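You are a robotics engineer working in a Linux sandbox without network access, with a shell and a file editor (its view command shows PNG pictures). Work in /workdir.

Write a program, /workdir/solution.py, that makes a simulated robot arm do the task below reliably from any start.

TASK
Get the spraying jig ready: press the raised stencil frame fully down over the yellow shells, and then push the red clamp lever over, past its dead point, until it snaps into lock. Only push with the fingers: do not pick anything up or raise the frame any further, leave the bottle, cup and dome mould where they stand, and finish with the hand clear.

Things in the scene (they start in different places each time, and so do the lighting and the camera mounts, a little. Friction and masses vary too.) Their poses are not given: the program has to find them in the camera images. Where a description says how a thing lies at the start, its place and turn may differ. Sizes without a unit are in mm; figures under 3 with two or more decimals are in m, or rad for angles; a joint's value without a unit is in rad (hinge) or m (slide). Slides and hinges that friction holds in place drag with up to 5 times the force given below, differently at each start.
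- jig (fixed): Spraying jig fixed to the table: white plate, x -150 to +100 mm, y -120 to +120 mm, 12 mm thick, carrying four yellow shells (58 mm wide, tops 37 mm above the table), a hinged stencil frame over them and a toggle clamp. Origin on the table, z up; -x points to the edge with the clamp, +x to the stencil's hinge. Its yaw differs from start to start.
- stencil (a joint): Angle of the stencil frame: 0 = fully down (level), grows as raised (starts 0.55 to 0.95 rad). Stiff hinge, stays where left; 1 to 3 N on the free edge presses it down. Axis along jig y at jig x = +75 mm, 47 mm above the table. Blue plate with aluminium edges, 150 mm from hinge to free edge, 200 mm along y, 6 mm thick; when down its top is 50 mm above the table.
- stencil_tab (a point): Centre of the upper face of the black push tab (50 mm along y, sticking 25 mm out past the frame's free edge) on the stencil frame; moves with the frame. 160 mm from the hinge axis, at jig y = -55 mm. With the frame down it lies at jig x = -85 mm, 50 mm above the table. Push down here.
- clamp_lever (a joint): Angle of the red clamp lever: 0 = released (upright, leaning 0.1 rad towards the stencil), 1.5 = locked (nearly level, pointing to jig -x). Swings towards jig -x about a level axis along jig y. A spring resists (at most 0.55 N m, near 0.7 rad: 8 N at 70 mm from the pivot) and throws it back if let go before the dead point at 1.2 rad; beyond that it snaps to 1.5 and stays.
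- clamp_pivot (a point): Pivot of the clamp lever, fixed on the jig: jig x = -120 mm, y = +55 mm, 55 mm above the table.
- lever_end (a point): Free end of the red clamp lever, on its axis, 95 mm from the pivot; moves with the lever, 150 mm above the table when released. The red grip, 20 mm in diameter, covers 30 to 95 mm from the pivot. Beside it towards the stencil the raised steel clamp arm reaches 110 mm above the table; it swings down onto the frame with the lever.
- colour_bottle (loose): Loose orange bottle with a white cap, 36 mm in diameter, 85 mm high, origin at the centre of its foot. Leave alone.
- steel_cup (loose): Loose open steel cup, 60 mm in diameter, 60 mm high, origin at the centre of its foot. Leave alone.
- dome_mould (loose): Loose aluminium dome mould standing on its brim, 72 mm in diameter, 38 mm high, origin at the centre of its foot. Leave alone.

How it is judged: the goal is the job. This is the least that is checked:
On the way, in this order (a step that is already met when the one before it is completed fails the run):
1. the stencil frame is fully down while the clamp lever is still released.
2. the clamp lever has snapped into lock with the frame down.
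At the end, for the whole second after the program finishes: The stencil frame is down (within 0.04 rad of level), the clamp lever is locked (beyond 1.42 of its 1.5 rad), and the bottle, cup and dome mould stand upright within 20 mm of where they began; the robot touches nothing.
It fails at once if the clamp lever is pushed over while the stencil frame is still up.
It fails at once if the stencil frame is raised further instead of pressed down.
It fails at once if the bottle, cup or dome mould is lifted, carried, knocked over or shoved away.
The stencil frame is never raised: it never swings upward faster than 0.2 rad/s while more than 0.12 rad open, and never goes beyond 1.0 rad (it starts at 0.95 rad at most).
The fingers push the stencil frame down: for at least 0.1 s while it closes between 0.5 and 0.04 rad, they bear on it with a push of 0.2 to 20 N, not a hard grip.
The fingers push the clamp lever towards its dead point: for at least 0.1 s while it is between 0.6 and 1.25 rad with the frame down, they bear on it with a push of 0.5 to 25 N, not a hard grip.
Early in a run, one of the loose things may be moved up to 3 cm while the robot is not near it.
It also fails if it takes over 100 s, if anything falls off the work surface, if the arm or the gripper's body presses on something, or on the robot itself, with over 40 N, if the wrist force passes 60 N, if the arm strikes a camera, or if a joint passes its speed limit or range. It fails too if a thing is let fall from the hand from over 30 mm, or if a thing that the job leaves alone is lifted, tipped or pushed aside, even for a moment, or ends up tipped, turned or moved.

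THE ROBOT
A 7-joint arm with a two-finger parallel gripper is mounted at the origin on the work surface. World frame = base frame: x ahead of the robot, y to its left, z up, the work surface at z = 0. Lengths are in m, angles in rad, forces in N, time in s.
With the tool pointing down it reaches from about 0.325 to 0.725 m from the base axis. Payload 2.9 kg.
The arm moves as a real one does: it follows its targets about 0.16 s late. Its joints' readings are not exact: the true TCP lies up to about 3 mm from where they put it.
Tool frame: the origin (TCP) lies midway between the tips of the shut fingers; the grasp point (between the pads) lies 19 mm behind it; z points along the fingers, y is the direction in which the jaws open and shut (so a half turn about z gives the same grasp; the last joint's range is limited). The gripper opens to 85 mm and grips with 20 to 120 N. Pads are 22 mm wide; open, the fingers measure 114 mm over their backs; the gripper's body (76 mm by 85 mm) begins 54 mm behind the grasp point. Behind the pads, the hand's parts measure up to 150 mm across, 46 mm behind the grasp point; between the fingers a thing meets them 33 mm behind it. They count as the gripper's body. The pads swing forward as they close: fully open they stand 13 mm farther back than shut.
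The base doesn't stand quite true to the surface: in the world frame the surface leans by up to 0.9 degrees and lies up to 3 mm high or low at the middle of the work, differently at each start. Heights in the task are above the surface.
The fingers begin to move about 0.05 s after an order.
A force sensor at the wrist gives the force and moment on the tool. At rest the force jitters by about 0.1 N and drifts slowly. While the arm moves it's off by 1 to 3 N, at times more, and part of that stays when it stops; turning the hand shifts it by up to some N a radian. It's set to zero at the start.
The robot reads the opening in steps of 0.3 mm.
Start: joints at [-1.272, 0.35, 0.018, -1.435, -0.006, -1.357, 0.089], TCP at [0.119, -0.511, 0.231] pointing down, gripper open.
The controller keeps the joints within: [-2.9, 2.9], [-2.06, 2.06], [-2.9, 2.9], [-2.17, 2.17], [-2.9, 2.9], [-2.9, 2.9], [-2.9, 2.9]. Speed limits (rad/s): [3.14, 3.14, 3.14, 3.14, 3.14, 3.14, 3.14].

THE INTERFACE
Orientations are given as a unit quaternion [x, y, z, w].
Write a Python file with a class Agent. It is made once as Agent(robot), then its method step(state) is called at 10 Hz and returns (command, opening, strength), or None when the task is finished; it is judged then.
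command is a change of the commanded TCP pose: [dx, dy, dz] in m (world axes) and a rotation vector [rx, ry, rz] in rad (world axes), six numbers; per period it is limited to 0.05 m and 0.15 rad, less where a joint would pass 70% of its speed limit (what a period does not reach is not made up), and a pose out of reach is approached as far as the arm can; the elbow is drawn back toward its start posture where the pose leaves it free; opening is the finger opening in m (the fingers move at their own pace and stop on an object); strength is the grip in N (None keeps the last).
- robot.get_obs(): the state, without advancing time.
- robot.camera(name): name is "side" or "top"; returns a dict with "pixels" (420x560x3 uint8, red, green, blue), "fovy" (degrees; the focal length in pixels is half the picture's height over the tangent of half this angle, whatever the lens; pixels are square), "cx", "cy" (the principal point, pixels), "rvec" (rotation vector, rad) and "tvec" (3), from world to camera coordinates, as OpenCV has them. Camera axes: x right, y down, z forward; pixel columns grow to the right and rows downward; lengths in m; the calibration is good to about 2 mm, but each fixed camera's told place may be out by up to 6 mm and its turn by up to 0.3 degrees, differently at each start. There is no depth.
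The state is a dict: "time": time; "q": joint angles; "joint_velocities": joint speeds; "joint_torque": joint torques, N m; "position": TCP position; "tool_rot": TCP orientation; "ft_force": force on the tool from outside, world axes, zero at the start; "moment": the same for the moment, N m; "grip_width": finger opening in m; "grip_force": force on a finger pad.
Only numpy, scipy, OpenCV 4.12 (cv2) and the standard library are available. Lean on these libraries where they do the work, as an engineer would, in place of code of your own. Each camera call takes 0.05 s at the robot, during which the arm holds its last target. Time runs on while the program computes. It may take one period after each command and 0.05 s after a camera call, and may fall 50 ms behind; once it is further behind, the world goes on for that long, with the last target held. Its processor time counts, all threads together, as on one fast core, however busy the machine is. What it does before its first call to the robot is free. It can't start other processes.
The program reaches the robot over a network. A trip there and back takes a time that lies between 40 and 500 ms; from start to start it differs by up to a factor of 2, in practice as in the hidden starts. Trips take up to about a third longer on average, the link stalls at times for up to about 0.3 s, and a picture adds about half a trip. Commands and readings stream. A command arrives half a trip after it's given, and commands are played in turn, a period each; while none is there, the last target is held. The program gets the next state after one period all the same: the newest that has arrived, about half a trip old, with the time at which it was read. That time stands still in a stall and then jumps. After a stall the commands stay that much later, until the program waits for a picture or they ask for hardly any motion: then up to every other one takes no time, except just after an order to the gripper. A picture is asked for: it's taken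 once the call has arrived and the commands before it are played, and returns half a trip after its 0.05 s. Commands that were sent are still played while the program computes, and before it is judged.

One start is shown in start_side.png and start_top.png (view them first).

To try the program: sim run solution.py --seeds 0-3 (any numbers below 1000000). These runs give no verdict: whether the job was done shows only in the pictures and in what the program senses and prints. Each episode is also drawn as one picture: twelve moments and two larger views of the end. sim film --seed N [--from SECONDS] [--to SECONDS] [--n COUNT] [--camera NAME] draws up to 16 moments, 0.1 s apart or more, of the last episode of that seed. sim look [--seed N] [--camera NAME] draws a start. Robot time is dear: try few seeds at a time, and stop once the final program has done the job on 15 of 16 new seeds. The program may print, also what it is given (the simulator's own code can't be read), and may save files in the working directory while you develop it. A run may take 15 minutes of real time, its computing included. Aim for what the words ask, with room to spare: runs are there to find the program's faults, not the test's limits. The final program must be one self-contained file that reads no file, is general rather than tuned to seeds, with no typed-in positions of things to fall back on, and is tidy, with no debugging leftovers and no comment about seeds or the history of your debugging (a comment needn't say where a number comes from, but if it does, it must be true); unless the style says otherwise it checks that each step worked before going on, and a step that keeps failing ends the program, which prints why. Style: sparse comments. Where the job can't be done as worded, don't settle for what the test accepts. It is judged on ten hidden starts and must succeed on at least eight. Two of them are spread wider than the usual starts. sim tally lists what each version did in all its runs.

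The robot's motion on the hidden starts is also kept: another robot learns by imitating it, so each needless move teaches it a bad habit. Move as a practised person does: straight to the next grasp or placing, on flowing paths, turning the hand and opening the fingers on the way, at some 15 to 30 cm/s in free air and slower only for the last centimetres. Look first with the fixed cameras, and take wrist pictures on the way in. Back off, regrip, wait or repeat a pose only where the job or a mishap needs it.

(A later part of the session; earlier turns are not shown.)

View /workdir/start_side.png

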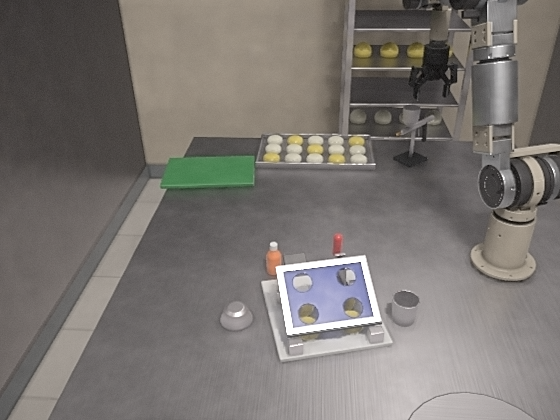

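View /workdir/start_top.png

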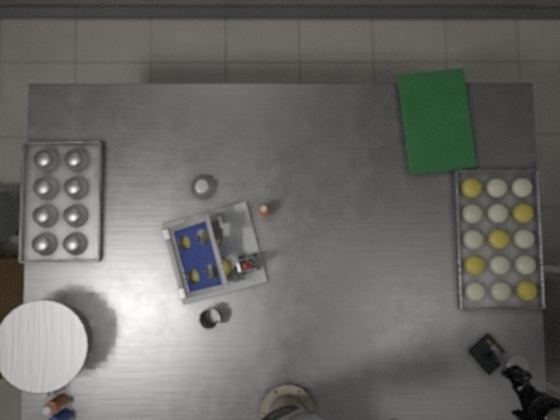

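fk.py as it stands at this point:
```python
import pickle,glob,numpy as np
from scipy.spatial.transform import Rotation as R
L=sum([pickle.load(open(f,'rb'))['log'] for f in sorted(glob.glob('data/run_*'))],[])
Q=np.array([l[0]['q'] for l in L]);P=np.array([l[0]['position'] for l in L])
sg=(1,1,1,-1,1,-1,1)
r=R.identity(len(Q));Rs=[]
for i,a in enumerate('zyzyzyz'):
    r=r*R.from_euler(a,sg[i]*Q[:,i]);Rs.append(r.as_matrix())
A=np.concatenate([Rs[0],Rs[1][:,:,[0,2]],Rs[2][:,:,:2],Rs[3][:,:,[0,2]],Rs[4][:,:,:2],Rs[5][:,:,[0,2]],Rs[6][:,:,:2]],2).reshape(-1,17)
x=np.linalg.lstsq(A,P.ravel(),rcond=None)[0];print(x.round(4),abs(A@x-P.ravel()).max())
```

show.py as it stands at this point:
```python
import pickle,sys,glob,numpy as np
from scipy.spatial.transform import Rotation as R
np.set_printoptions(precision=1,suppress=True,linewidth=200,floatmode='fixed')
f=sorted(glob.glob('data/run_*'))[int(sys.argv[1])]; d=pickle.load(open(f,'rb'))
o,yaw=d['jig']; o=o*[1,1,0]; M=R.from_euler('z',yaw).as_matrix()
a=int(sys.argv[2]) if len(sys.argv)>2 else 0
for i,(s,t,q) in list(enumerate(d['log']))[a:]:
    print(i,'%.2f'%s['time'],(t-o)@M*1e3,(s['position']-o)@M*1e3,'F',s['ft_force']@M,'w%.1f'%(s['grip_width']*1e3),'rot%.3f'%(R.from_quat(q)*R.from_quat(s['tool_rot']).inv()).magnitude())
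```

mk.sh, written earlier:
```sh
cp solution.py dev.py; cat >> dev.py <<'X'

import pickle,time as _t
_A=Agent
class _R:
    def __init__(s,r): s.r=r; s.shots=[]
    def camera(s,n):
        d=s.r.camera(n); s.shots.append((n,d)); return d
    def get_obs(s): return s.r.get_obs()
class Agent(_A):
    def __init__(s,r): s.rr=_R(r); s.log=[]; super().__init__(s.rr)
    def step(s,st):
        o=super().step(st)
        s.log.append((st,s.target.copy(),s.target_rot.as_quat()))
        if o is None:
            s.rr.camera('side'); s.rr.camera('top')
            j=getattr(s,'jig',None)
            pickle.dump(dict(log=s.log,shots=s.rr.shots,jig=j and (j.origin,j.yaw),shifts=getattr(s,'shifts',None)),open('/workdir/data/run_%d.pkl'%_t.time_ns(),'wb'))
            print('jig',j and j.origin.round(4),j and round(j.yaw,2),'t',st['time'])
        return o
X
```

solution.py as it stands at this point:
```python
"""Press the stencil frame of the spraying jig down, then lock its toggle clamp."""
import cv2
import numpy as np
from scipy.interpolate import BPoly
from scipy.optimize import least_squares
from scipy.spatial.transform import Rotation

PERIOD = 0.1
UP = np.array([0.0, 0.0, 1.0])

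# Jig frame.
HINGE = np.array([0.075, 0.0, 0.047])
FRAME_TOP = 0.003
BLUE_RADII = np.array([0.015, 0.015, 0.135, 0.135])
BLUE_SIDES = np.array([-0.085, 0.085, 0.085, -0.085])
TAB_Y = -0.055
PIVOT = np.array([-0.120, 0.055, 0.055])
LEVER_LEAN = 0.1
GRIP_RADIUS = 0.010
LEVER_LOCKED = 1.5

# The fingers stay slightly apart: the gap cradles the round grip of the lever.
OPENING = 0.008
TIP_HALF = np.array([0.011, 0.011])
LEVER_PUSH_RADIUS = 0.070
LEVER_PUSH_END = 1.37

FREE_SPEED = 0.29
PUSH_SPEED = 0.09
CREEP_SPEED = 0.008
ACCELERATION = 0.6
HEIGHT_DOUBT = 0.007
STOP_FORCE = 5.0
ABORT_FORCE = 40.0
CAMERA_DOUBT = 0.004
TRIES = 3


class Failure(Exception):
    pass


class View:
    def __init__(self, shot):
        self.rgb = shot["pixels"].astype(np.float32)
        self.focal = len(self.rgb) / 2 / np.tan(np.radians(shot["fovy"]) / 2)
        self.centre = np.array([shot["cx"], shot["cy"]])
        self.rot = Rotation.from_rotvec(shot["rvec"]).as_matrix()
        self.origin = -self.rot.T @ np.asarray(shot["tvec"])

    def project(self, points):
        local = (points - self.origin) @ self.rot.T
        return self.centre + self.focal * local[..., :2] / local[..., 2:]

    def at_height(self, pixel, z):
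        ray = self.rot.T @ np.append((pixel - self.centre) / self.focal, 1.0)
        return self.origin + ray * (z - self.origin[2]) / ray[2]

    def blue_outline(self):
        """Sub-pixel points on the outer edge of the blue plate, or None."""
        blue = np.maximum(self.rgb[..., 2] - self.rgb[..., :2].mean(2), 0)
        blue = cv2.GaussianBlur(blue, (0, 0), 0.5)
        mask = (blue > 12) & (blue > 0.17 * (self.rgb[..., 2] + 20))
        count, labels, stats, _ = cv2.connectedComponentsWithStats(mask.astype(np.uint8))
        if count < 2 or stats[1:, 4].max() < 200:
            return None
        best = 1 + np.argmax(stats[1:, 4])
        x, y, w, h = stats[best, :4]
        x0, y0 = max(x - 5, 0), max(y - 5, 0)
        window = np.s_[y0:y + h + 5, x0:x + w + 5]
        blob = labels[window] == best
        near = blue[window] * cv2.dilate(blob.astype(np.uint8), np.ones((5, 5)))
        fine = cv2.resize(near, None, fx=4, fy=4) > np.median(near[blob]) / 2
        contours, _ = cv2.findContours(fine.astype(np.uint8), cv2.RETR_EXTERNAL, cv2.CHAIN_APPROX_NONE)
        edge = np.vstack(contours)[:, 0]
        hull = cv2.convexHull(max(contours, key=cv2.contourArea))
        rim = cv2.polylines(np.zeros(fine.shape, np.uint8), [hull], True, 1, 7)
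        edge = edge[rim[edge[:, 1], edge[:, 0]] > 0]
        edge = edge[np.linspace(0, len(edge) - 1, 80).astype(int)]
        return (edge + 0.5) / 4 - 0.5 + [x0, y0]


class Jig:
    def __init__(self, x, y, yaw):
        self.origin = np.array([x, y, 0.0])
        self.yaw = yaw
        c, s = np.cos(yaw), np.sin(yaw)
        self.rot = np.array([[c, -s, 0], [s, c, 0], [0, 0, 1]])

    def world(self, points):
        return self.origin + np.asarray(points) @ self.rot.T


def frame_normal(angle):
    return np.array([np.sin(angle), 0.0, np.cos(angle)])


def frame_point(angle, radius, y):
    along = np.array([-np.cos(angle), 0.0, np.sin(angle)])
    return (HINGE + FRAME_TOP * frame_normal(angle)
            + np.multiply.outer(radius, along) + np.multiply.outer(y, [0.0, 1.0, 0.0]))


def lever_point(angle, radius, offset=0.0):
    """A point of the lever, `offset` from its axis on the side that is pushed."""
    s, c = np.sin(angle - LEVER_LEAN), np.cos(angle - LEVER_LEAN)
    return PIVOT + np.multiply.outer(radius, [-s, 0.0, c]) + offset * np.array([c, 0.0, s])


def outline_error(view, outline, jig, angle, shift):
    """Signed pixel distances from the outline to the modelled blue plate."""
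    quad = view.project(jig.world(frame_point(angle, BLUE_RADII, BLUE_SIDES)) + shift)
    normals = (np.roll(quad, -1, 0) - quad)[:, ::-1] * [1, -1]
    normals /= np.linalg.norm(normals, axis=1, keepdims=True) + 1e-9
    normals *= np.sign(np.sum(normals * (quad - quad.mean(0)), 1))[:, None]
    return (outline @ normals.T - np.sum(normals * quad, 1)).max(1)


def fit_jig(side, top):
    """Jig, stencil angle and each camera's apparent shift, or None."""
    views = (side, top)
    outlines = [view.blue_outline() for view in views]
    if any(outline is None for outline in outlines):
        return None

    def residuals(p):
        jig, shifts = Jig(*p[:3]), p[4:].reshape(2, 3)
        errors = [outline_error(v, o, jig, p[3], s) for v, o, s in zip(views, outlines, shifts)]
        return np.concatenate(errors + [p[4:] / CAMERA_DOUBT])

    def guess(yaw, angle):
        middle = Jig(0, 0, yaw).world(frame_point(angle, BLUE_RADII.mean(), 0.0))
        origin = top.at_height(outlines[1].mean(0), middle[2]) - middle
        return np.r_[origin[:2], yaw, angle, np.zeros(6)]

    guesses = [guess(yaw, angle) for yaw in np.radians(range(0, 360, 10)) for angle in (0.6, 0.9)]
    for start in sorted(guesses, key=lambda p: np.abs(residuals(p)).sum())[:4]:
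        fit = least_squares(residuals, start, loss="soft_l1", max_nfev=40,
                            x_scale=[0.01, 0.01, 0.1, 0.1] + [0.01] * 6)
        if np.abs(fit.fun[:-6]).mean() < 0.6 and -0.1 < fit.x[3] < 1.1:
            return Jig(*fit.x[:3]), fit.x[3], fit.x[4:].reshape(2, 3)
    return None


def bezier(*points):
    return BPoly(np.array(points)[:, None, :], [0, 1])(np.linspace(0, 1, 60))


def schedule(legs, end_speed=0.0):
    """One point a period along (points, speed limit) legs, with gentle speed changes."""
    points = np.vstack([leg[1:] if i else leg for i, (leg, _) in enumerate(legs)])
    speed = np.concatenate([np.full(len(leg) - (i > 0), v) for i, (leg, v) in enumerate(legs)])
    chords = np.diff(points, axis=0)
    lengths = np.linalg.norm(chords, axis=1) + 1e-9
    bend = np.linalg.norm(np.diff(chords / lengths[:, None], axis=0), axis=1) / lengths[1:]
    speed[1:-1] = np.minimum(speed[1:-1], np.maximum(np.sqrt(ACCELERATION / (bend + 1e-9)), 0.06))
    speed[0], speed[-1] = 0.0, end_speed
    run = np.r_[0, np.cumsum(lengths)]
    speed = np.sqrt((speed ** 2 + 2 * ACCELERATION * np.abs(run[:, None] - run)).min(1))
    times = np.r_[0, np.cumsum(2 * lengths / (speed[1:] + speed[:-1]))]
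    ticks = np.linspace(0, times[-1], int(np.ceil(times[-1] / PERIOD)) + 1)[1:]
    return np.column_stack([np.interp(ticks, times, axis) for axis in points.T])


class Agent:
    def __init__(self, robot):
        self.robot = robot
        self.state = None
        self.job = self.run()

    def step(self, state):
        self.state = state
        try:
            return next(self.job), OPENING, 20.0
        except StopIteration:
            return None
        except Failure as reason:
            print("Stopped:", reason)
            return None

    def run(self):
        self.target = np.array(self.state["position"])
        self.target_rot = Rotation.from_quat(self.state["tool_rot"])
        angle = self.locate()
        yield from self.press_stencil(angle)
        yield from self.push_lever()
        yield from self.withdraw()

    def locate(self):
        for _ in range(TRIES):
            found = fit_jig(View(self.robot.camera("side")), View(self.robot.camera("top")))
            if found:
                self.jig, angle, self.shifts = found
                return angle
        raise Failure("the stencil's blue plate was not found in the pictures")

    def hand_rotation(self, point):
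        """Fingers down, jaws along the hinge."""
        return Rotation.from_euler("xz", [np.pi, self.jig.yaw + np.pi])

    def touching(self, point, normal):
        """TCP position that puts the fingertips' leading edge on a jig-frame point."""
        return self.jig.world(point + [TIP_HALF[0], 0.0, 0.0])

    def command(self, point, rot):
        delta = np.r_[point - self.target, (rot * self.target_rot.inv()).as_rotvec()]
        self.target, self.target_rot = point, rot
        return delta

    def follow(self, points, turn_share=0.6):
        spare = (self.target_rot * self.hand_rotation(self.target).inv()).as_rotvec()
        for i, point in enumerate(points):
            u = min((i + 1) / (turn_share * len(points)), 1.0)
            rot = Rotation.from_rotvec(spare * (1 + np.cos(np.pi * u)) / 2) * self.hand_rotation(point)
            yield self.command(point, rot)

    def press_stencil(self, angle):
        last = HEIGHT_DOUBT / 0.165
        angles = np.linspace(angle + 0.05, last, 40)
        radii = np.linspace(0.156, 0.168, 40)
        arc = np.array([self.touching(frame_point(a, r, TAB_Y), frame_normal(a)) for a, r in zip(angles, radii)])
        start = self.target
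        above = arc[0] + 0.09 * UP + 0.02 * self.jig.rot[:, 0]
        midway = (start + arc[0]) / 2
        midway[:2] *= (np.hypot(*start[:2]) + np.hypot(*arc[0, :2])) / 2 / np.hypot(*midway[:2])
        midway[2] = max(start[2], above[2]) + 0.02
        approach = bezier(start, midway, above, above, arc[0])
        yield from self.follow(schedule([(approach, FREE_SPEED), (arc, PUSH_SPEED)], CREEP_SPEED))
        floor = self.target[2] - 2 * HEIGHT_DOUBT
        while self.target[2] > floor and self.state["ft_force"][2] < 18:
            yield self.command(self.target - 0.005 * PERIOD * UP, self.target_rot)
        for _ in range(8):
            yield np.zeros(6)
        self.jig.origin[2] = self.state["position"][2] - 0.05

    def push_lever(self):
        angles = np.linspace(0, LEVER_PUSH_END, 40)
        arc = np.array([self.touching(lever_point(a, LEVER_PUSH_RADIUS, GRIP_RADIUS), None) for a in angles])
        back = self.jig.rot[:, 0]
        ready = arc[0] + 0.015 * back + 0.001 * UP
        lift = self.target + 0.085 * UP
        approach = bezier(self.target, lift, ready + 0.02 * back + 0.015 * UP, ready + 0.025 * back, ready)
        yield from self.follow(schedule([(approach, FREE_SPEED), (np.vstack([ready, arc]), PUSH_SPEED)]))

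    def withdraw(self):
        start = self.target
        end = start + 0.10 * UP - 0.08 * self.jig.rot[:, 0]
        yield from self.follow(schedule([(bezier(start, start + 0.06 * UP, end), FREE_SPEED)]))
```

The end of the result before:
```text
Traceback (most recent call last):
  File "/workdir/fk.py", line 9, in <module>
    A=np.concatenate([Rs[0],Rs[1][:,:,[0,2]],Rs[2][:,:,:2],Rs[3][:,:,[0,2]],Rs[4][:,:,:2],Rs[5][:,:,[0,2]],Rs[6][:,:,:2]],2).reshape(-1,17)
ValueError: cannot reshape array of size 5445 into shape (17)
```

```bash
cd /workdir; sed -i 's/-1,17/-1,15/' fk.py; python3 fk.py
```

```text
[ 0.      0.0656  0.2278 -0.      0.4239  0.     -0.057   0.      0.3853
  0.     -0.0526  0.      0.3128  0.     -0.    ] 8.881784197001252e-16
```

```bash
cd /workdir; python3 - <<'E'
s=open('solution.py').read()
a=s.index("# The fingers stay"); b=s.index("class Failure")
s=s[:a]+'''# Arm and hand.
SHOULDER_HEIGHT = 0.228
HAND_LENGTH = 0.313
WRIST_REACH = (0.41, 0.765)
WRIST_HALF_WIDTH = 0.11
LAST_JOINT_RANGE = 2.5
TIP_HALF_WIDTH = 0.011
OPENING = 0.008  # The gap cradles the lever's round grip.
GRIP_STRENGTH = 20.0

TAB_PUSH_RADIUS = 0.160
LEVER_PUSH_RADIUS = 0.070
LEVER_PUSH_END = 1.45
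FREE_SPEED = 0.29
PUSH_SPEED = 0.10
CREEP_SPEED = 0.0065
ACCELERATION = 0.6
CREEP_FROM, CREEP_TO = 0.003, -0.016
STOP_FORCE = 2.5
JAM_FORCE = 35.0
CAMERA_DOUBT = 0.004
TRIES = 3


'''+s[b:]
s=s.replace('''

class Jig:''','''
    def red_share(self, points):
        """Share of the world points that have a red pixel at or beside them."""
        red = self.rgb[..., 0] - self.rgb[..., 1:].max(2) > 0.25 * (self.rgb[..., 0] + 20)
        red = cv2.dilate(red.astype(np.uint8), np.ones((3, 3)))
        cols, rows = np.clip(self.project(points).round().astype(int), 0, np.array(red.shape[::-1]) - 1).T
        return red[rows, cols].mean()


class Jig:''',1)
s=s.replace('''def bezier(''','''def fit_stencil_angle(view, jig, shift):
    outline = view.blue_outline()
    if outline is None:
        raise Failure("the stencil's blue plate is no longer in view")
    angles = np.arange(0.0, 1.0, 0.01)
    return min(angles, key=lambda a: np.abs(outline_error(view, outline, jig, a, shift)).mean())


def wrap(angle):
    return (angle + np.pi) % (2 * np.pi) - np.pi


def bearing(vector):
    return np.arctan2(vector[1], vector[0])


def bezier(''',1)
s=s[:s.index("class Agent:")]+'''class Agent:
    def __init__(self, robot):
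        self.robot = robot
        self.state = None
        self.job = self.run()

    def step(self, state):
        self.state = state
        try:
            return next(self.job), OPENING, GRIP_STRENGTH
        except StopIteration:
            return None
        except Failure as reason:
            print("Stopped:", reason)
            return None

    def run(self):
        self.target = np.array(self.state["position"])
        self.target_rot = Rotation.from_quat(self.state["tool_rot"])
        angle = self.locate()
        self.hand_yaw = self.choose_hand_yaw()

        for _ in range(TRIES):
            if (yield from self.press_stencil(angle)):
                break
            yield from self.withdraw()
            angle = fit_stencil_angle(self.look("side"), self.jig, self.side_shift)
        else:
            raise Failure("the stencil frame was not felt to reach its stop")

        for _ in range(TRIES):
            yield from self.push_lever()
            yield from self.withdraw()
            if self.lever_locked():
                print("Stencil down, clamp locked.")
                return
        raise Failure("the clamp lever was not seen in its locked position")

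    def look(self, camera):
        return View(self.robot.camera(camera))

    def locate(self):
        for _ in range(TRIES):
            side, top = self.look("side"), self.look("top")
            found = fit_jig(side, top)
            if found:
                self.jig, angle, (self.side_shift, self.top_shift) = found
                self.top_camera = top.origin
                return angle
        raise Failure("the stencil's blue plate was not found in the pictures")

    def lever_locked(self):
        grip = self.jig.world(lever_point(LEVER_LOCKED, np.linspace(0.055, 0.085, 10)))
        return self.look("top").red_share(grip + self.top_shift) > 0.5

    def choose_hand_yaw(self):
        """Jaws along the hinge, by the shortest turn that the last joint allows."""
        yaw = bearing(self.target_rot.apply([1, 0, 0]))
        swing = bearing(self.jig.origin) - bearing(self.target)
        turns = sorted(wrap(self.jig.yaw - yaw + np.array([0, np.pi])), key=abs)
        fits = abs(self.state["q"][6] + swing - turns[0]) < LAST_JOINT_RANGE
        return yaw + turns[0 if fits else 1]

    def hand_rotation(self, point):
        """Fingers down, leaning just enough to keep the wrist within easy reach."""
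        radius = np.hypot(*point[:2])
        reach = np.hypot(radius, point[2] + HAND_LENGTH - SHOULDER_HEIGHT)
        lean = (reach - np.clip(reach, *WRIST_REACH)) * reach / (radius * HAND_LENGTH)
        down = Rotation.from_euler("xz", [np.pi, self.hand_yaw])
        return Rotation.from_rotvec(lean * np.cross(point, UP) / radius) * down

    def touching(self, points):
        """TCP positions that put the fingertips' leading edge on jig-frame points."""
        return self.jig.world(np.array(points) + [TIP_HALF_WIDTH, 0.0, 0.0])

    def height_over_frame(self, point):
        return point[2] - self.jig.origin[2] - HINGE[2] - FRAME_TOP

    def jammed(self):
        return (self.height_over_frame(self.state["position"]) > 0.012
                and np.linalg.norm(self.state["ft_force"]) > JAM_FORCE)

    def command(self, point, rot):
        delta = np.r_[point - self.target, (rot * self.target_rot.inv()).as_rotvec()]
        self.target, self.target_rot = point, rot
        return delta

    def follow(self, legs, end_speed=0.0):
        """Commands along a path; the hand finishes turning in its first part."""
        points = schedule(legs, end_speed)
        turn = (self.target_rot * self.hand_rotation(self.target).inv()).as_rotvec()
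        for i, point in enumerate(points):
            left = (1 + np.cos(np.pi * min((i + 1) / (0.6 * len(points)), 1.0))) / 2
            yield self.command(point, Rotation.from_rotvec(left * turn) * self.hand_rotation(point))

    def press_stencil(self, angle):
        """Swing the frame down by its tab; true once its stop is felt at the right height."""
        angles = np.linspace(angle + 0.05, CREEP_FROM / TAB_PUSH_RADIUS, 40)
        arc = self.touching([frame_point(a, TAB_PUSH_RADIUS, TAB_Y) for a in angles])
        start = self.target
        above = arc[0] + 0.08 * UP + 0.025 * self.jig.rot[:, 0]
        midway = (start + arc[0]) / 2
        midway[:2] *= (np.hypot(*start[:2]) + np.hypot(*arc[0, :2])) / 2 / np.hypot(*midway[:2])
        midway[2] = max(start[2], above[2]) + 0.02
        approach = bezier(start, midway, above, above, arc[0])

        # Readings come late, and the arm is stiffer near its base, so it creeps slower there.
        creep = CREEP_SPEED * min((np.hypot(*arc[-1, :2]) / 0.6) ** 2, 1.15)

        def stroke():
            yield from self.follow([(approach, FREE_SPEED), (arc, PUSH_SPEED)], creep)
            while self.height_over_frame(self.target) > CREEP_TO:
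                yield self.command(self.target - creep * PERIOD * UP, self.target_rot)
            yield from np.zeros((10, 6))

        drag = []
        for command in stroke():
            yield command
            height, force = self.height_over_frame(self.state["position"]), self.state["ft_force"][2]
            if self.jammed():
                return False
            if height > 0.009:
                drag.append(force)
            elif force > max(drag[-5:]) + STOP_FORCE:
                self.jig.origin[2] += height
                return True
        return False

    def push_lever(self):
        angles = np.linspace(2 * LEVER_LEAN, LEVER_PUSH_END, 40)
        arc = self.touching([lever_point(a, LEVER_PUSH_RADIUS, GRIP_RADIUS) for a in angles])
        back = self.jig.rot[:, 0]
        ready = arc[0] + 0.027 * back
        start = self.target
        if self.height_over_frame(start) < 0.02:
            lead_in = [start + 0.09 * UP, ready + 0.02 * back + 0.015 * UP]
        else:
            lead_in = [ready + 0.02 * back + 0.09 * UP] * 2
        approach = bezier(start, *lead_in, ready + 0.025 * back, ready)
        for command in self.follow([(approach, FREE_SPEED), (np.vstack([ready, arc]), PUSH_SPEED)]):
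            yield command
            if self.jammed():
                return
        yield np.zeros(6)

    def withdraw(self):
        """Up and aside, so that the wrist does not hide the lever from the top camera."""
        start, camera = self.target, self.top_camera
        height = self.jig.origin[2] + 0.21
        lever = self.jig.world(lever_point(LEVER_LOCKED, LEVER_PUSH_RADIUS))
        sight = camera + (lever - camera) * (camera[2] - height - HAND_LENGTH) / (camera[2] - lever[2])
        end = np.array([start[0], min(start[1], sight[1] - WRIST_HALF_WIDTH - 0.04), height])
        yield from self.follow([(bezier(start, np.r_[start[:2], height], end), FREE_SPEED)])
'''
open('solution.py','w').write(s)
E
sed -i "s/shifts=getattr(s,'shifts',None)/shifts=(s.side_shift,s.top_shift)/; s/s.rr.camera('side'); s.rr.camera('top')/s.rr.camera('side')/" mk.sh
sh mk.sh; sim run dev.py --seeds 2-3; python3 show.py -2 25;python3 show.py -1 22
```

```text
seed 2: ran (14.42 s)
  peaks (forces smoothed over 0.04 s; joint_speed as a share of its limit): {'wrist_N': 18.03, 'joint_speed': 0.27}
  printed:
    Stencil down, clamp locked.
    jig [ 0.6686  0.1111 -0.0021] 1.23 t 11.8083
seed 3: ran (14.43 s, 0.07 s of it while the program computed)
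  peaks (forces smoothed over 0.04 s; joint_speed as a share of its limit): {'wrist_N': 23.26, 'joint_speed': 0.27}
  printed:
    Stencil down, clamp locked.
    jig [ 0.4961 -0.0922 -0.0046] 1.81 t 11.3833
seed 2 drawn, picture: /workdir/pics/film_12_2.png
seed 3 drawn, picture: /workdir/pics/film_12_3.png
2 run
25 3.81 [-22.9 -53.7 187.5] [-116.5   72.4  242.7] F [ 0.2 -1.0 -0.2] w8.0 rot0.016
26 3.92 [-26.7 -54.9 171.0] [-94.5  45.1 240.4] F [ 0.2 -0.8  0.6] w8.0 rot0.012
27 4.01 [-30.1 -55.0 159.8] [-78.3  25.9 238.2] F [-0.1 -0.6  0.3] w8.0 rot0.009
28 4.11 [-33.9 -55.0 153.0] [-61.0   5.3 234.2] F [-0.4 -0.9  0.2] w8.0 rot0.009
29 4.22 [-40.0 -55.0 145.6] [-43.8 -13.9 228.1] F [-0.0 -1.7 -0.1] w8.0 rot0.008
30 4.31 [-45.8 -55.0 137.7] [-32.9 -26.9 221.4] F [ 0.1 -0.5 -0.1] w8.0 rot0.008
31 4.39 [-51.1 -55.0 129.5] [-26.3 -36.8 213.8] F [0.1 0.1 0.1] w8.0 rot0.006
32 4.49 [-55.9 -55.0 120.9] [-23.1 -45.5 202.5] F [ 1.0 -0.3 -0.1] w8.0 rot0.005
33 4.58 [-60.2 -55.0 112.1] [-25.7 -50.6 192.4] F [ 0.2 -0.5  0.6] w8.0 rot0.010
34 4.67 [-63.9 -55.0 103.1] [-28.9 -51.5 177.5] F [ 0.1 -0.3 -0.6] w8.0 rot0.010
35 4.82 [-67.0 -55.0  93.8] [-34.5 -51.3 162.1] F [ 0.7  0.0 -0.5] w8.0 rot0.010
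36 4.92 [-69.6 -55.0  84.4] [-39.4 -51.3 153.8] F [ 0.1  0.1 -0.8] w8.0 rot0.010
37 5.02 [-71.6 -55.0  74.8] [-44.2 -51.6 146.1] F [ 0.8 -0.4  3.8] w8.0 rot0.009
38 5.10 [-73.0 -55.0  65.2] [-48.8 -51.7 139.9] F [-0.2  0.1  4.4] w8.0 rot0.010
39 5.20 [-73.7 -55.0  56.6] [-54.6 -51.9 131.2] F [-0.5  0.4  4.5] w8.0 rot0.010
40 5.32 [-73.9 -55.0  53.0] [-60.4 -52.0 121.0] F [-1.8 -2.0  5.2] w8.0 rot0.010
41 5.41 [-73.9 -55.0  52.4] [-64.5 -52.0 112.9] F [-1.6 -2.2  5.0] w8.0 rot0.010
42 5.51 [-73.9 -55.0  51.8] [-68.3 -52.1 103.8] F [-2.0 -2.6  4.0] w8.0 rot0.009
43 5.62 [-73.9 -55.0  51.1] [-71.2 -51.6  93.4] F [-1.8 -2.9  4.3] w8.0 rot0.008
44 5.72 [-73.9 -55.0  50.5] [-73.7 -51.1  82.8] F [-1.6 -2.9  5.0] w8.0 rot0.007
45 5.83 [-73.9 -55.0  49.9] [-75.4 -50.8  73.2] F [-1.9 -3.5  3.8] w8.0 rot0.008
46 5.92 [-73.9 -55.0  49.3] [-76.3 -50.4  65.2] F [-1.6 -2.3  3.3] w8.0 rot0.009
47 6.00 [-73.9 -55.0  48.6] [-76.8 -50.2  60.1] F [-1.9 -2.7  3.3] w8.0 rot0.009
48 6.12 [-73.9 -55.0  48.0] [-77.1 -50.2  56.7] F [-2.2 -3.1  3.7] w8.0 rot0.010
49 6.18 [-73.9 -55.0  47.4] [-77.2 -50.2  55.7] F [-2.3 -3.1  3.9] w8.0 rot0.010
50 6.29 [-73.9 -55.0  46.8] [-77.3 -50.3  54.7] F [-2.3 -3.3  3.9] w8.0 rot0.010
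51 6.39 [-73.9 -55.0  46.2] [-77.1 -50.1  53.9] F [-1.9 -3.0  3.7] w8.0 rot0.010
52 6.50 [-73.9 -55.0  45.5] [-77.1 -49.9  53.0] F [-2.2 -3.0  3.9] w8.0 rot0.010
53 6.59 [-73.9 -55.0  44.9] [-77.0 -49.8  52.3] F [-2.2 -3.2  4.2] w8.0 rot0.010
54 6.68 [-73.9 -55.0  44.3] [-76.8 -49.7  51.7] F [-2.4 -2.6  4.0] w8.0 rot0.016
55 6.81 [-73.9 -55.0  43.7] [-76.8 -49.6  50.9] F [-2.7 -2.5  3.9] w8.0 rot0.016
56 6.86 [-73.9 -55.0  43.1] [-76.8 -49.6  50.6] F [-2.6 -2.3  3.6] w8.0 rot0.015
57 6.93 [-73.9 -55.0  42.4] [-76.9 -49.6  50.1] F [-2.8 -2.5  3.8] w8.0 rot0.013
58 7.08 [-73.9 -55.0  41.8] [-76.7 -49.5  49.1] F [-3.5 -2.0  3.8] w8.0 rot0.012
59 7.18 [-73.9 -55.0  41.2] [-76.4 -49.4  48.4] F [-3.7 -1.7  3.7] w8.0 rot0.011
60 7.31 [-73.9 -55.0  40.6] [-76.3 -49.3  47.5] F [-4.0 -1.6  3.7] w8.0 rot0.011
61 7.42 [-73.9 -55.0  39.9] [-76.2 -49.3  46.8] F [-3.7 -1.5  3.8] w8.0 rot0.010
62 7.52 [-73.9 -55.0  39.3] [-76.2 -49.3  46.3] F [-3.2 -0.7  3.7] w8.0 rot0.010
63 7.54 [-73.9 -55.0  38.7] [-76.2 -49.3  46.2] F [-3.2 -0.5  3.9] w8.0 rot0.010
64 7.64 [-73.9 -55.0  38.1] [-76.2 -49.4  45.6] F [-2.9  0.2  3.8] w8.0 rot0.010
65 7.79 [-73.9 -54.9  42.2] [-76.2 -49.4  45.4] F [-1.8  1.1  8.1] w8.0 rot0.010
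66 7.90 [-73.8 -54.3  49.3] [-76.2 -49.4  45.3] F [-1.6  1.1 10.5] w8.0 rot0.010
67 8.00 [-73.4 -51.4  63.0] [-76.2 -49.4  45.3] F [-1.1  1.5 13.0] w8.0 rot0.010
68 8.10 [-72.3 -43.7  80.6] [-76.2 -49.5  45.2] F [-0.3  2.2 15.8] w8.0 rot0.010
69 8.20 [-70.5 -30.5  97.0] [-76.3 -49.5  45.1] F [ 0.4  3.1 18.6] w8.0 rot0.009
70 8.32 [-67.9 -12.2 110.7] [-76.3 -49.6  45.1] F [ 1.2  4.0 22.0] w8.0 rot0.008
71 8.42 [-64.9   9.9 120.4] [-76.3 -49.6  45.1] F [ 1.4  4.2 21.6] w8.0 rot0.008
72 8.52 [-62.9  29.2 124.6] [-76.3 -49.6  45.1] F [ 1.2  4.2 17.9] w8.0 rot0.007
73 8.59 [-62.7  43.5 125.1] [-76.3 -49.5  45.4] F [-2.2  0.3  5.2] w8.0 rot0.010
74 8.69 [-65.3  51.7 123.5] [-69.1 -47.8  49.1] F [ 2.4 -1.1 -2.4] w8.0 rot0.015
75 8.79 [-71.7  54.7 121.6] [-64.8 -48.3  64.9] F [ 2.8 -0.8 -1.1] w8.0 rot0.009
76 8.91 [-83.2  55.0 121.0] [-68.3 -39.6  87.5] F [-0.9 -0.7 -0.3] w8.0 rot0.005
77 8.96 [-94.6  55.0 121.0] [-68.0 -32.7  95.5] F [-0.7 -1.2 -0.4] w8.0 rot0.005
78 9.07 [-106.1   55.0  121.0] [-65.5 -14.6 110.4] F [ 0.3 -0.9 -0.1] w8.0 rot0.006
79 9.19 [-115.8   55.0  120.7] [-61.6   8.9 122.1] F [ 0.2 -0.2  0.5] w8.0 rot0.008
80 9.28 [-125.3   55.0  119.2] [-60.2  26.6 126.1] F [0.1 0.5 0.2] w8.0 rot0.004
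81 9.38 [-134.5   55.0  116.3] [-60.7  40.2 127.1] F [ 0.4  0.8 -0.3] w8.0 rot0.004
82 9.48 [-143.3   55.0  112.2] [-65.5  49.4 126.0] F [-0.2  0.5  0.1] w8.0 rot0.003
83 9.60 [-151.4   55.0  107.0] [-75.4  56.0 125.7] F [-0.2  0.1  0.8] w8.0 rot0.005
84 9.68 [-158.7   55.0  100.7] [-84.3  58.6 124.8] F [-0.3  0.3 -0.2] w8.0 rot0.006
85 9.81 [-165.1   55.0   93.4] [-98.0  58.2 124.8] F [4.1 0.2 3.9] w8.0 rot0.006
86 9.89 [-170.4   55.0   85.4] [-107.2   58.0  124.8] F [4.3 0.3 6.3] w8.0 rot0.006
87 10.00 [-174.0   55.0   78.1] [-118.2   57.9  123.8] F [5.1 0.2 6.1] w8.0 rot0.006
88 10.07 [-175.1   55.0   75.5] [-125.3   57.9  122.4] F [ 5.9 -0.7  6.1] w8.0 rot0.006
89 10.17 [-175.1   55.0   75.5] [-133.5   57.8  119.8] F [ 6.1 -0.9  5.8] w8.0 rot0.005
90 10.23 [-175.1   55.0   78.9] [-139.2   57.9  117.5] F [ 4.9 -2.5  6.1] w8.0 rot0.005
91 10.40 [-175.2   55.0   86.2] [-153.1   57.8  109.4] F [ 5.5 -3.8  4.8] w8.0 rot0.005
92 10.49 [-175.6   55.1   99.5] [-160.5   57.7  103.3] F [ 3.9 -2.5  4.3] w8.0 rot0.007
93 10.54 [-176.8   55.4  118.2] [-164.0   57.7   99.8] F [ 3.0 -3.8  3.7] w8.0 rot0.008
94 10.68 [-179.7   56.1  142.0] [-171.7   59.6   89.1] F [-0.4 -0.1 -0.6] w8.0 rot0.009
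95 10.82 [-185.6   57.6  167.1] [-177.2   62.5   80.7] F [ 0.2  0.1 -0.5] w8.0 rot0.013
96 10.92 [-194.0   59.6  186.0] [-179.8   63.2   79.3] F [-0.2  0.2 -0.4] w8.0 rot0.016
97 11.03 [-204.1   62.1  197.9] [-179.7   61.0   80.3] F [-0.4 -0.3 -0.5] w8.0 rot0.014
98 11.08 [-215.1   64.8  203.8] [-178.3   60.3   81.3] F [ 0.1 -0.4 -1.2] w8.0 rot0.010
99 11.22 [-222.7   66.6  205.3] [-175.6   58.3   92.9] F [-0.2  0.2 -0.3] w8.0 rot0.006
100 11.32 [-225.3   67.3  205.4] [-176.1   57.3  109.3] F [ 0.1  0.8 -1.1] w8.0 rot0.005
101 11.38 [-225.3   67.3  205.4] [-177.1   57.0  122.5] F [ 0.4 -0.4 -0.4] w8.0 rot0.005
22 3.11 [-262.2   14.1  262.2] [-435.8   90.1  262.2] F [ 0.2 -0.1  0.0] w8.0 rot0.164
23 3.23 [-235.1    4.9  262.2] [-405.7   76.1  263.5] F [-0.8 -0.5 -0.2] w8.0 rot0.153
24 3.34 [-207.8   -3.9  261.9] [-375.2   62.6  264.6] F [-0.3 -1.1  0.8] w8.0 rot0.141
25 3.44 [-180.3  -12.2  261.3] [-348.8   51.5  265.4] F [-0.0  0.5  0.6] w8.0 rot0.132
26 3.52 [-152.7  -20.0  260.4] [-326.7   42.6  266.0] F [ 0.1 -0.4  0.6] w8.0 rot0.126
27 3.63 [-125.0  -27.3  259.0] [-297.8   31.6  266.6] F [-0.8  0.0  0.1] w8.0 rot0.112
28 3.74 [-97.3 -34.1 257.0] [-268.6   21.1  266.9] F [-0.8 -0.2  0.0] w8.0 rot0.097
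29 3.84 [-69.4 -40.3 254.0] [-241.5   11.8  267.1] F [-0.4  0.5  1.0] w8.0 rot0.084
30 3.93 [-42.2 -45.9 249.5] [-216.5    3.8  266.9] F [ 0.4 -0.5  0.5] w8.0 rot0.082
31 4.05 [-19.9 -50.0 243.4] [-184.4   -5.9  266.5] F [-0.4 -1.6 -0.8] w8.0 rot0.090
32 4.12 [ -4.4 -52.6 235.4] [-166.0  -11.2  266.0] F [-1.0  0.3  0.6] w8.0 rot0.100
33 4.17 [  3.8 -54.0 225.9] [-149.8  -15.6  265.5] F [-0.6  1.8  0.2] w8.0 rot0.099
34 4.35 [  6.5 -54.7 213.7] [-101.0  -28.1  262.6] F [-0.2  0.4 -0.0] w8.0 rot0.082
35 4.43 [  4.0 -55.0 197.5] [-77.9 -33.2 259.4] F [ 0.1 -0.7 -0.1] w8.0 rot0.049
36 4.54 [  0.7 -55.0 185.9] [-50.1 -37.1 254.6] F [-0.3  0.5  0.3] w8.0 rot0.011
37 4.64 [ -3.3 -55.0 179.8] [-26.5 -40.3 248.8] F [-0.1 -0.3  0.8] w8.0 rot0.032
38 4.75 [-11.0 -55.0 174.3] [ -8.5 -43.4 240.5] F [ 0.7 -0.1  0.3] w8.0 rot0.067
39 4.83 [-18.7 -55.0 168.0] [ -2.8 -46.0 232.9] F [0.8 0.1 0.1] w8.0 rot0.076
40 4.92 [-26.0 -55.0 161.3] [  0.7 -49.0 220.6] F [-0.3  0.6  0.1] w8.0 rot0.071
41 5.01 [-32.8 -55.0 154.2] [ -0.2 -50.7 208.5] F [-0.5 -0.2 -1.1] w8.0 rot0.058
42 5.14 [-39.2 -55.0 146.7] [ -2.7 -51.8 192.4] F [-0.5  0.3 -0.4] w8.0 rot0.037
43 5.24 [-45.1 -55.0 138.7] [ -6.5 -53.0 184.8] F [ 0.3  0.0 -0.2] w8.0 rot0.026
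44 5.34 [-50.5 -55.0 130.5] [-12.9 -54.2 179.9] F [0.1 0.0 0.1] w8.0 rot0.017
45 5.43 [-55.4 -55.0 121.9] [-18.7 -54.6 175.5] F [1.0 1.1 7.9] w8.0 rot0.012
46 5.53 [-59.8 -55.0 113.0] [-26.7 -54.7 166.0] F [-0.1  1.2  6.5] w8.0 rot0.009
47 5.64 [-63.6 -55.0 103.9] [-36.0 -54.7 155.9] F [0.2 0.2 6.3] w8.0 rot0.012
48 5.73 [-66.8 -55.0  94.5] [-42.1 -54.6 149.0] F [-0.7 -0.5  6.4] w8.0 rot0.012
49 5.80 [-69.4 -55.0  85.0] [-46.3 -54.6 143.8] F [-0.3 -0.1  6.0] w8.0 rot0.013
50 5.90 [-71.5 -55.0  75.3] [-52.1 -54.6 135.7] F [-0.8 -0.2  5.9] w8.0 rot0.013
51 6.03 [-72.9 -55.0  65.6] [-59.2 -54.6 124.3] F [-0.4  0.4  6.0] w8.0 rot0.013
52 6.15 [-73.7 -55.0  56.8] [-64.2 -54.5 114.6] F [0.1 0.1 4.9] w8.0 rot0.012
53 6.24 [-73.9 -55.0  53.0] [-67.4 -54.5 107.4] F [-0.8 -0.4  5.0] w8.0 rot0.011
54 6.33 [-73.9 -55.0  52.3] [-69.9 -54.5 101.0] F [-0.5 -0.5  4.7] w8.0 rot0.010
55 6.43 [-73.9 -55.0  51.5] [-72.5 -54.5  93.7] F [-0.4 -0.4  5.1] w8.0 rot0.010
56 6.53 [-73.9 -55.0  50.8] [-74.7 -54.4  85.7] F [-1.4 -1.1  4.5] w8.0 rot0.009
57 6.64 [-73.9 -55.0  50.0] [-77.3 -54.4  74.0] F [-0.8 -0.4  4.2] w8.0 rot0.009
58 6.73 [-73.9 -55.0  49.3] [-78.6 -54.3  65.5] F [ 0.6 -2.6  3.6] w8.0 rot0.005
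59 6.84 [-73.9 -55.0  48.5] [-79.2 -54.2  59.4] F [ 0.9 -3.3  4.3] w8.0 rot0.005
60 6.93 [-73.9 -55.0  47.8] [-79.4 -54.2  57.1] F [ 0.5 -3.7  4.5] w8.0 rot0.006
61 6.99 [-73.9 -55.0  47.0] [-79.5 -54.2  56.1] F [ 0.2 -4.1  4.5] w8.0 rot0.007
62 7.13 [-73.9 -55.0  46.3] [-79.7 -53.8  54.3] F [ 0.5 -4.0  4.5] w8.0 rot0.009
63 7.22 [-73.9 -55.0  45.5] [-79.7 -53.5  53.5] F [ 0.5 -3.7  4.5] w8.0 rot0.009
64 7.34 [-73.9 -55.0  44.8] [-79.8 -53.4  52.4] F [ 0.3 -3.2  4.4] w8.0 rot0.010
65 7.44 [-73.9 -55.0  44.0] [-79.8 -53.3  51.6] F [ 0.4 -3.7  4.6] w8.0 rot0.011
66 7.53 [-73.9 -55.0  43.3] [-79.8 -53.2  51.0] F [-0.3 -3.8  4.8] w8.0 rot0.011
67 7.65 [-73.9 -55.0  42.5] [-79.9 -53.1  50.1] F [-0.9 -3.1  4.8] w8.0 rot0.019
68 7.74 [-73.9 -55.0  41.8] [-79.9 -53.2  49.4] F [-0.9 -2.9  4.6] w8.0 rot0.016
69 7.84 [-73.9 -55.0  41.0] [-79.9 -53.2  48.6] F [-1.5 -3.0  4.5] w8.0 rot0.015
70 7.94 [-73.9 -55.0  40.3] [-79.9 -53.2  47.9] F [-1.4 -3.4  4.7] w8.0 rot0.014
71 8.05 [-73.9 -54.9  44.4] [-79.9 -53.2  47.9] F [-1.5 -1.9  9.0] w8.0 rot0.014
72 8.14 [-73.8 -54.3  51.5] [-79.9 -53.2  47.8] F [-1.6 -0.7 11.4] w8.0 rot0.014
73 8.20 [-73.4 -51.4  65.2] [-79.9 -53.2  47.8] F [-1.6 -0.6 12.9] w8.0 rot0.014
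74 8.34 [-72.3 -43.7  82.8] [-79.9 -53.2  47.7] F [-1.4 -0.4 15.9] w8.0 rot0.014
75 8.42 [-70.5 -30.5  99.3] [-79.9 -53.2  47.7] F [-1.3 -0.4 17.6] w8.0 rot0.014
76 8.54 [-67.9 -12.2 113.0] [-79.9 -53.2  47.7] F [-1.1 -0.8 18.0] w8.0 rot0.014
77 8.64 [-64.9   9.9 122.8] [-79.9 -53.2  47.7] F [-1.4 -0.9 17.9] w8.0 rot0.014
78 8.74 [-62.9  29.2 127.1] [-80.0 -50.4  48.1] F [-1.6 -3.5  0.4] w8.0 rot0.016
79 8.79 [-62.7  43.5 127.5] [-77.4 -44.1  49.6] F [-1.8  2.7 -0.1] w8.0 rot0.026
80 8.94 [-65.3  51.7 126.0] [-70.5 -37.8  75.8] F [-0.2  0.0  0.1] w8.0 rot0.010
81 9.03 [-71.7  54.7 124.1] [-68.2 -28.6  90.3] F [-0.9 -0.1 -0.1] w8.0 rot0.008
82 9.13 [-83.2  55.0 123.5] [-66.6 -11.6 106.1] F [-1.0 -0.8 -0.5] w8.0 rot0.008
83 9.19 [-94.6  55.0 123.5] [-66.1   0.1 113.2] F [-0.0 -0.2 -0.4] w8.0 rot0.011
84 9.34 [-106.1   55.0  123.5] [-61.4  29.0 124.3] F [ 0.1 -0.3  1.1] w8.0 rot0.011
85 9.44 [-115.8   55.0  123.2] [-60.3  44.3 126.5] F [ 0.1 -0.3  0.5] w8.0 rot0.011
86 9.48 [-125.3   55.0  121.7] [-61.4  48.9 126.6] F [-0.1  0.6 -0.1] w8.0 rot0.011
87 9.62 [-134.5   55.0  118.8] [-67.3  58.0 125.4] F [-0.2  0.3 -0.3] w8.0 rot0.011
88 9.74 [-143.3   55.0  114.7] [-79.6  59.7 125.2] F [ 0.1 -0.4 -0.5] w8.0 rot0.008
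89 9.84 [-151.4   55.0  109.5] [-92.8  58.9 125.6] F [-0.3 -0.1 -0.1] w8.0 rot0.007
90 9.94 [-158.7   55.0  103.2] [-102.7   58.6  126.5] F [3.2 1.8 3.9] w8.0 rot0.004
91 10.01 [-165.1   55.0   95.9] [-109.5   58.5  126.8] F [4.6 3.1 6.5] w8.0 rot0.004
92 10.08 [-170.4   55.0   87.9] [-117.4   58.6  126.4] F [4.5 2.6 6.8] w8.0 rot0.005
93 10.22 [-174.0   55.0   80.6] [-131.0   58.7  124.1] F [4.4 2.7 9.1] w8.0 rot0.005
94 10.33 [-175.1   55.0   78.0] [-140.6   58.7  120.4] F [4.7 2.8 9.6] w8.0 rot0.005
95 10.44 [-175.1   55.0   78.0] [-150.5   58.7  115.5] F [ 3.3  3.4 10.3] w8.0 rot0.006
96 10.53 [-175.1   55.0   81.5] [-157.3   58.7  111.2] F [3.3 3.4 7.9] w8.0 rot0.007
97 10.61 [-175.4   54.9   89.7] [-163.0   58.6  106.9] F [3.0 2.9 5.0] w8.0 rot0.006
98 10.74 [-176.6   54.5  104.1] [-171.6   58.5   97.7] F [1.3 3.1 3.2] w8.0 rot0.007
99 10.82 [-180.1   53.2  124.0] [-176.4   57.6   90.8] F [-0.9  0.1 -0.2] w8.0 rot0.009
100 10.94 [-188.3   50.3  147.6] [-180.6   56.8   84.7] F [-0.6 -0.1 -0.2] w8.0 rot0.012
101 11.04 [-200.7   46.0  167.7] [-182.0   56.7   83.2] F [-0.4 -0.2 -0.1] w8.0 rot0.013
102 11.07 [-217.0   40.2  183.6] [-182.1   56.7   83.3] F [-0.5 -0.2  0.3] w8.0 rot0.013
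103 11.24 [-237.9   32.8  195.8] [-182.0   60.2   86.5] F [-0.7  0.5 -1.0] w8.0 rot0.017
104 11.31 [-261.2   24.6  203.4] [-181.3   59.9   95.3] F [-0.7  0.3 -0.5] w8.0 rot0.016
105 11.41 [-280.2   17.9  206.6] [-181.2   58.1  112.8] F [ 0.5 -0.2  0.2] w8.0 rot0.011
106 11.54 [-293.8   13.1  207.6] [-190.2   54.0  140.3] F [-0.2 -0.2  0.3] w8.0 rot0.010
107 11.64 [-301.4   10.4  207.8] [-201.3   49.6  160.1] F [-0.0  0.3 -0.3] w8.0 rot0.009
108 11.72 [-304.8    9.2  207.9] [-211.7   45.6  172.9] F [1.1 0.0 0.7] w8.0 rot0.008
109 11.81 [-304.8    9.2  207.9] [-227.6   39.6  185.9] F [-0.1 -0.2  1.3] w8.0 rot0.008
```

View /workdir/pics/film_12_2.png

View /workdir/pics/film_12_3.png

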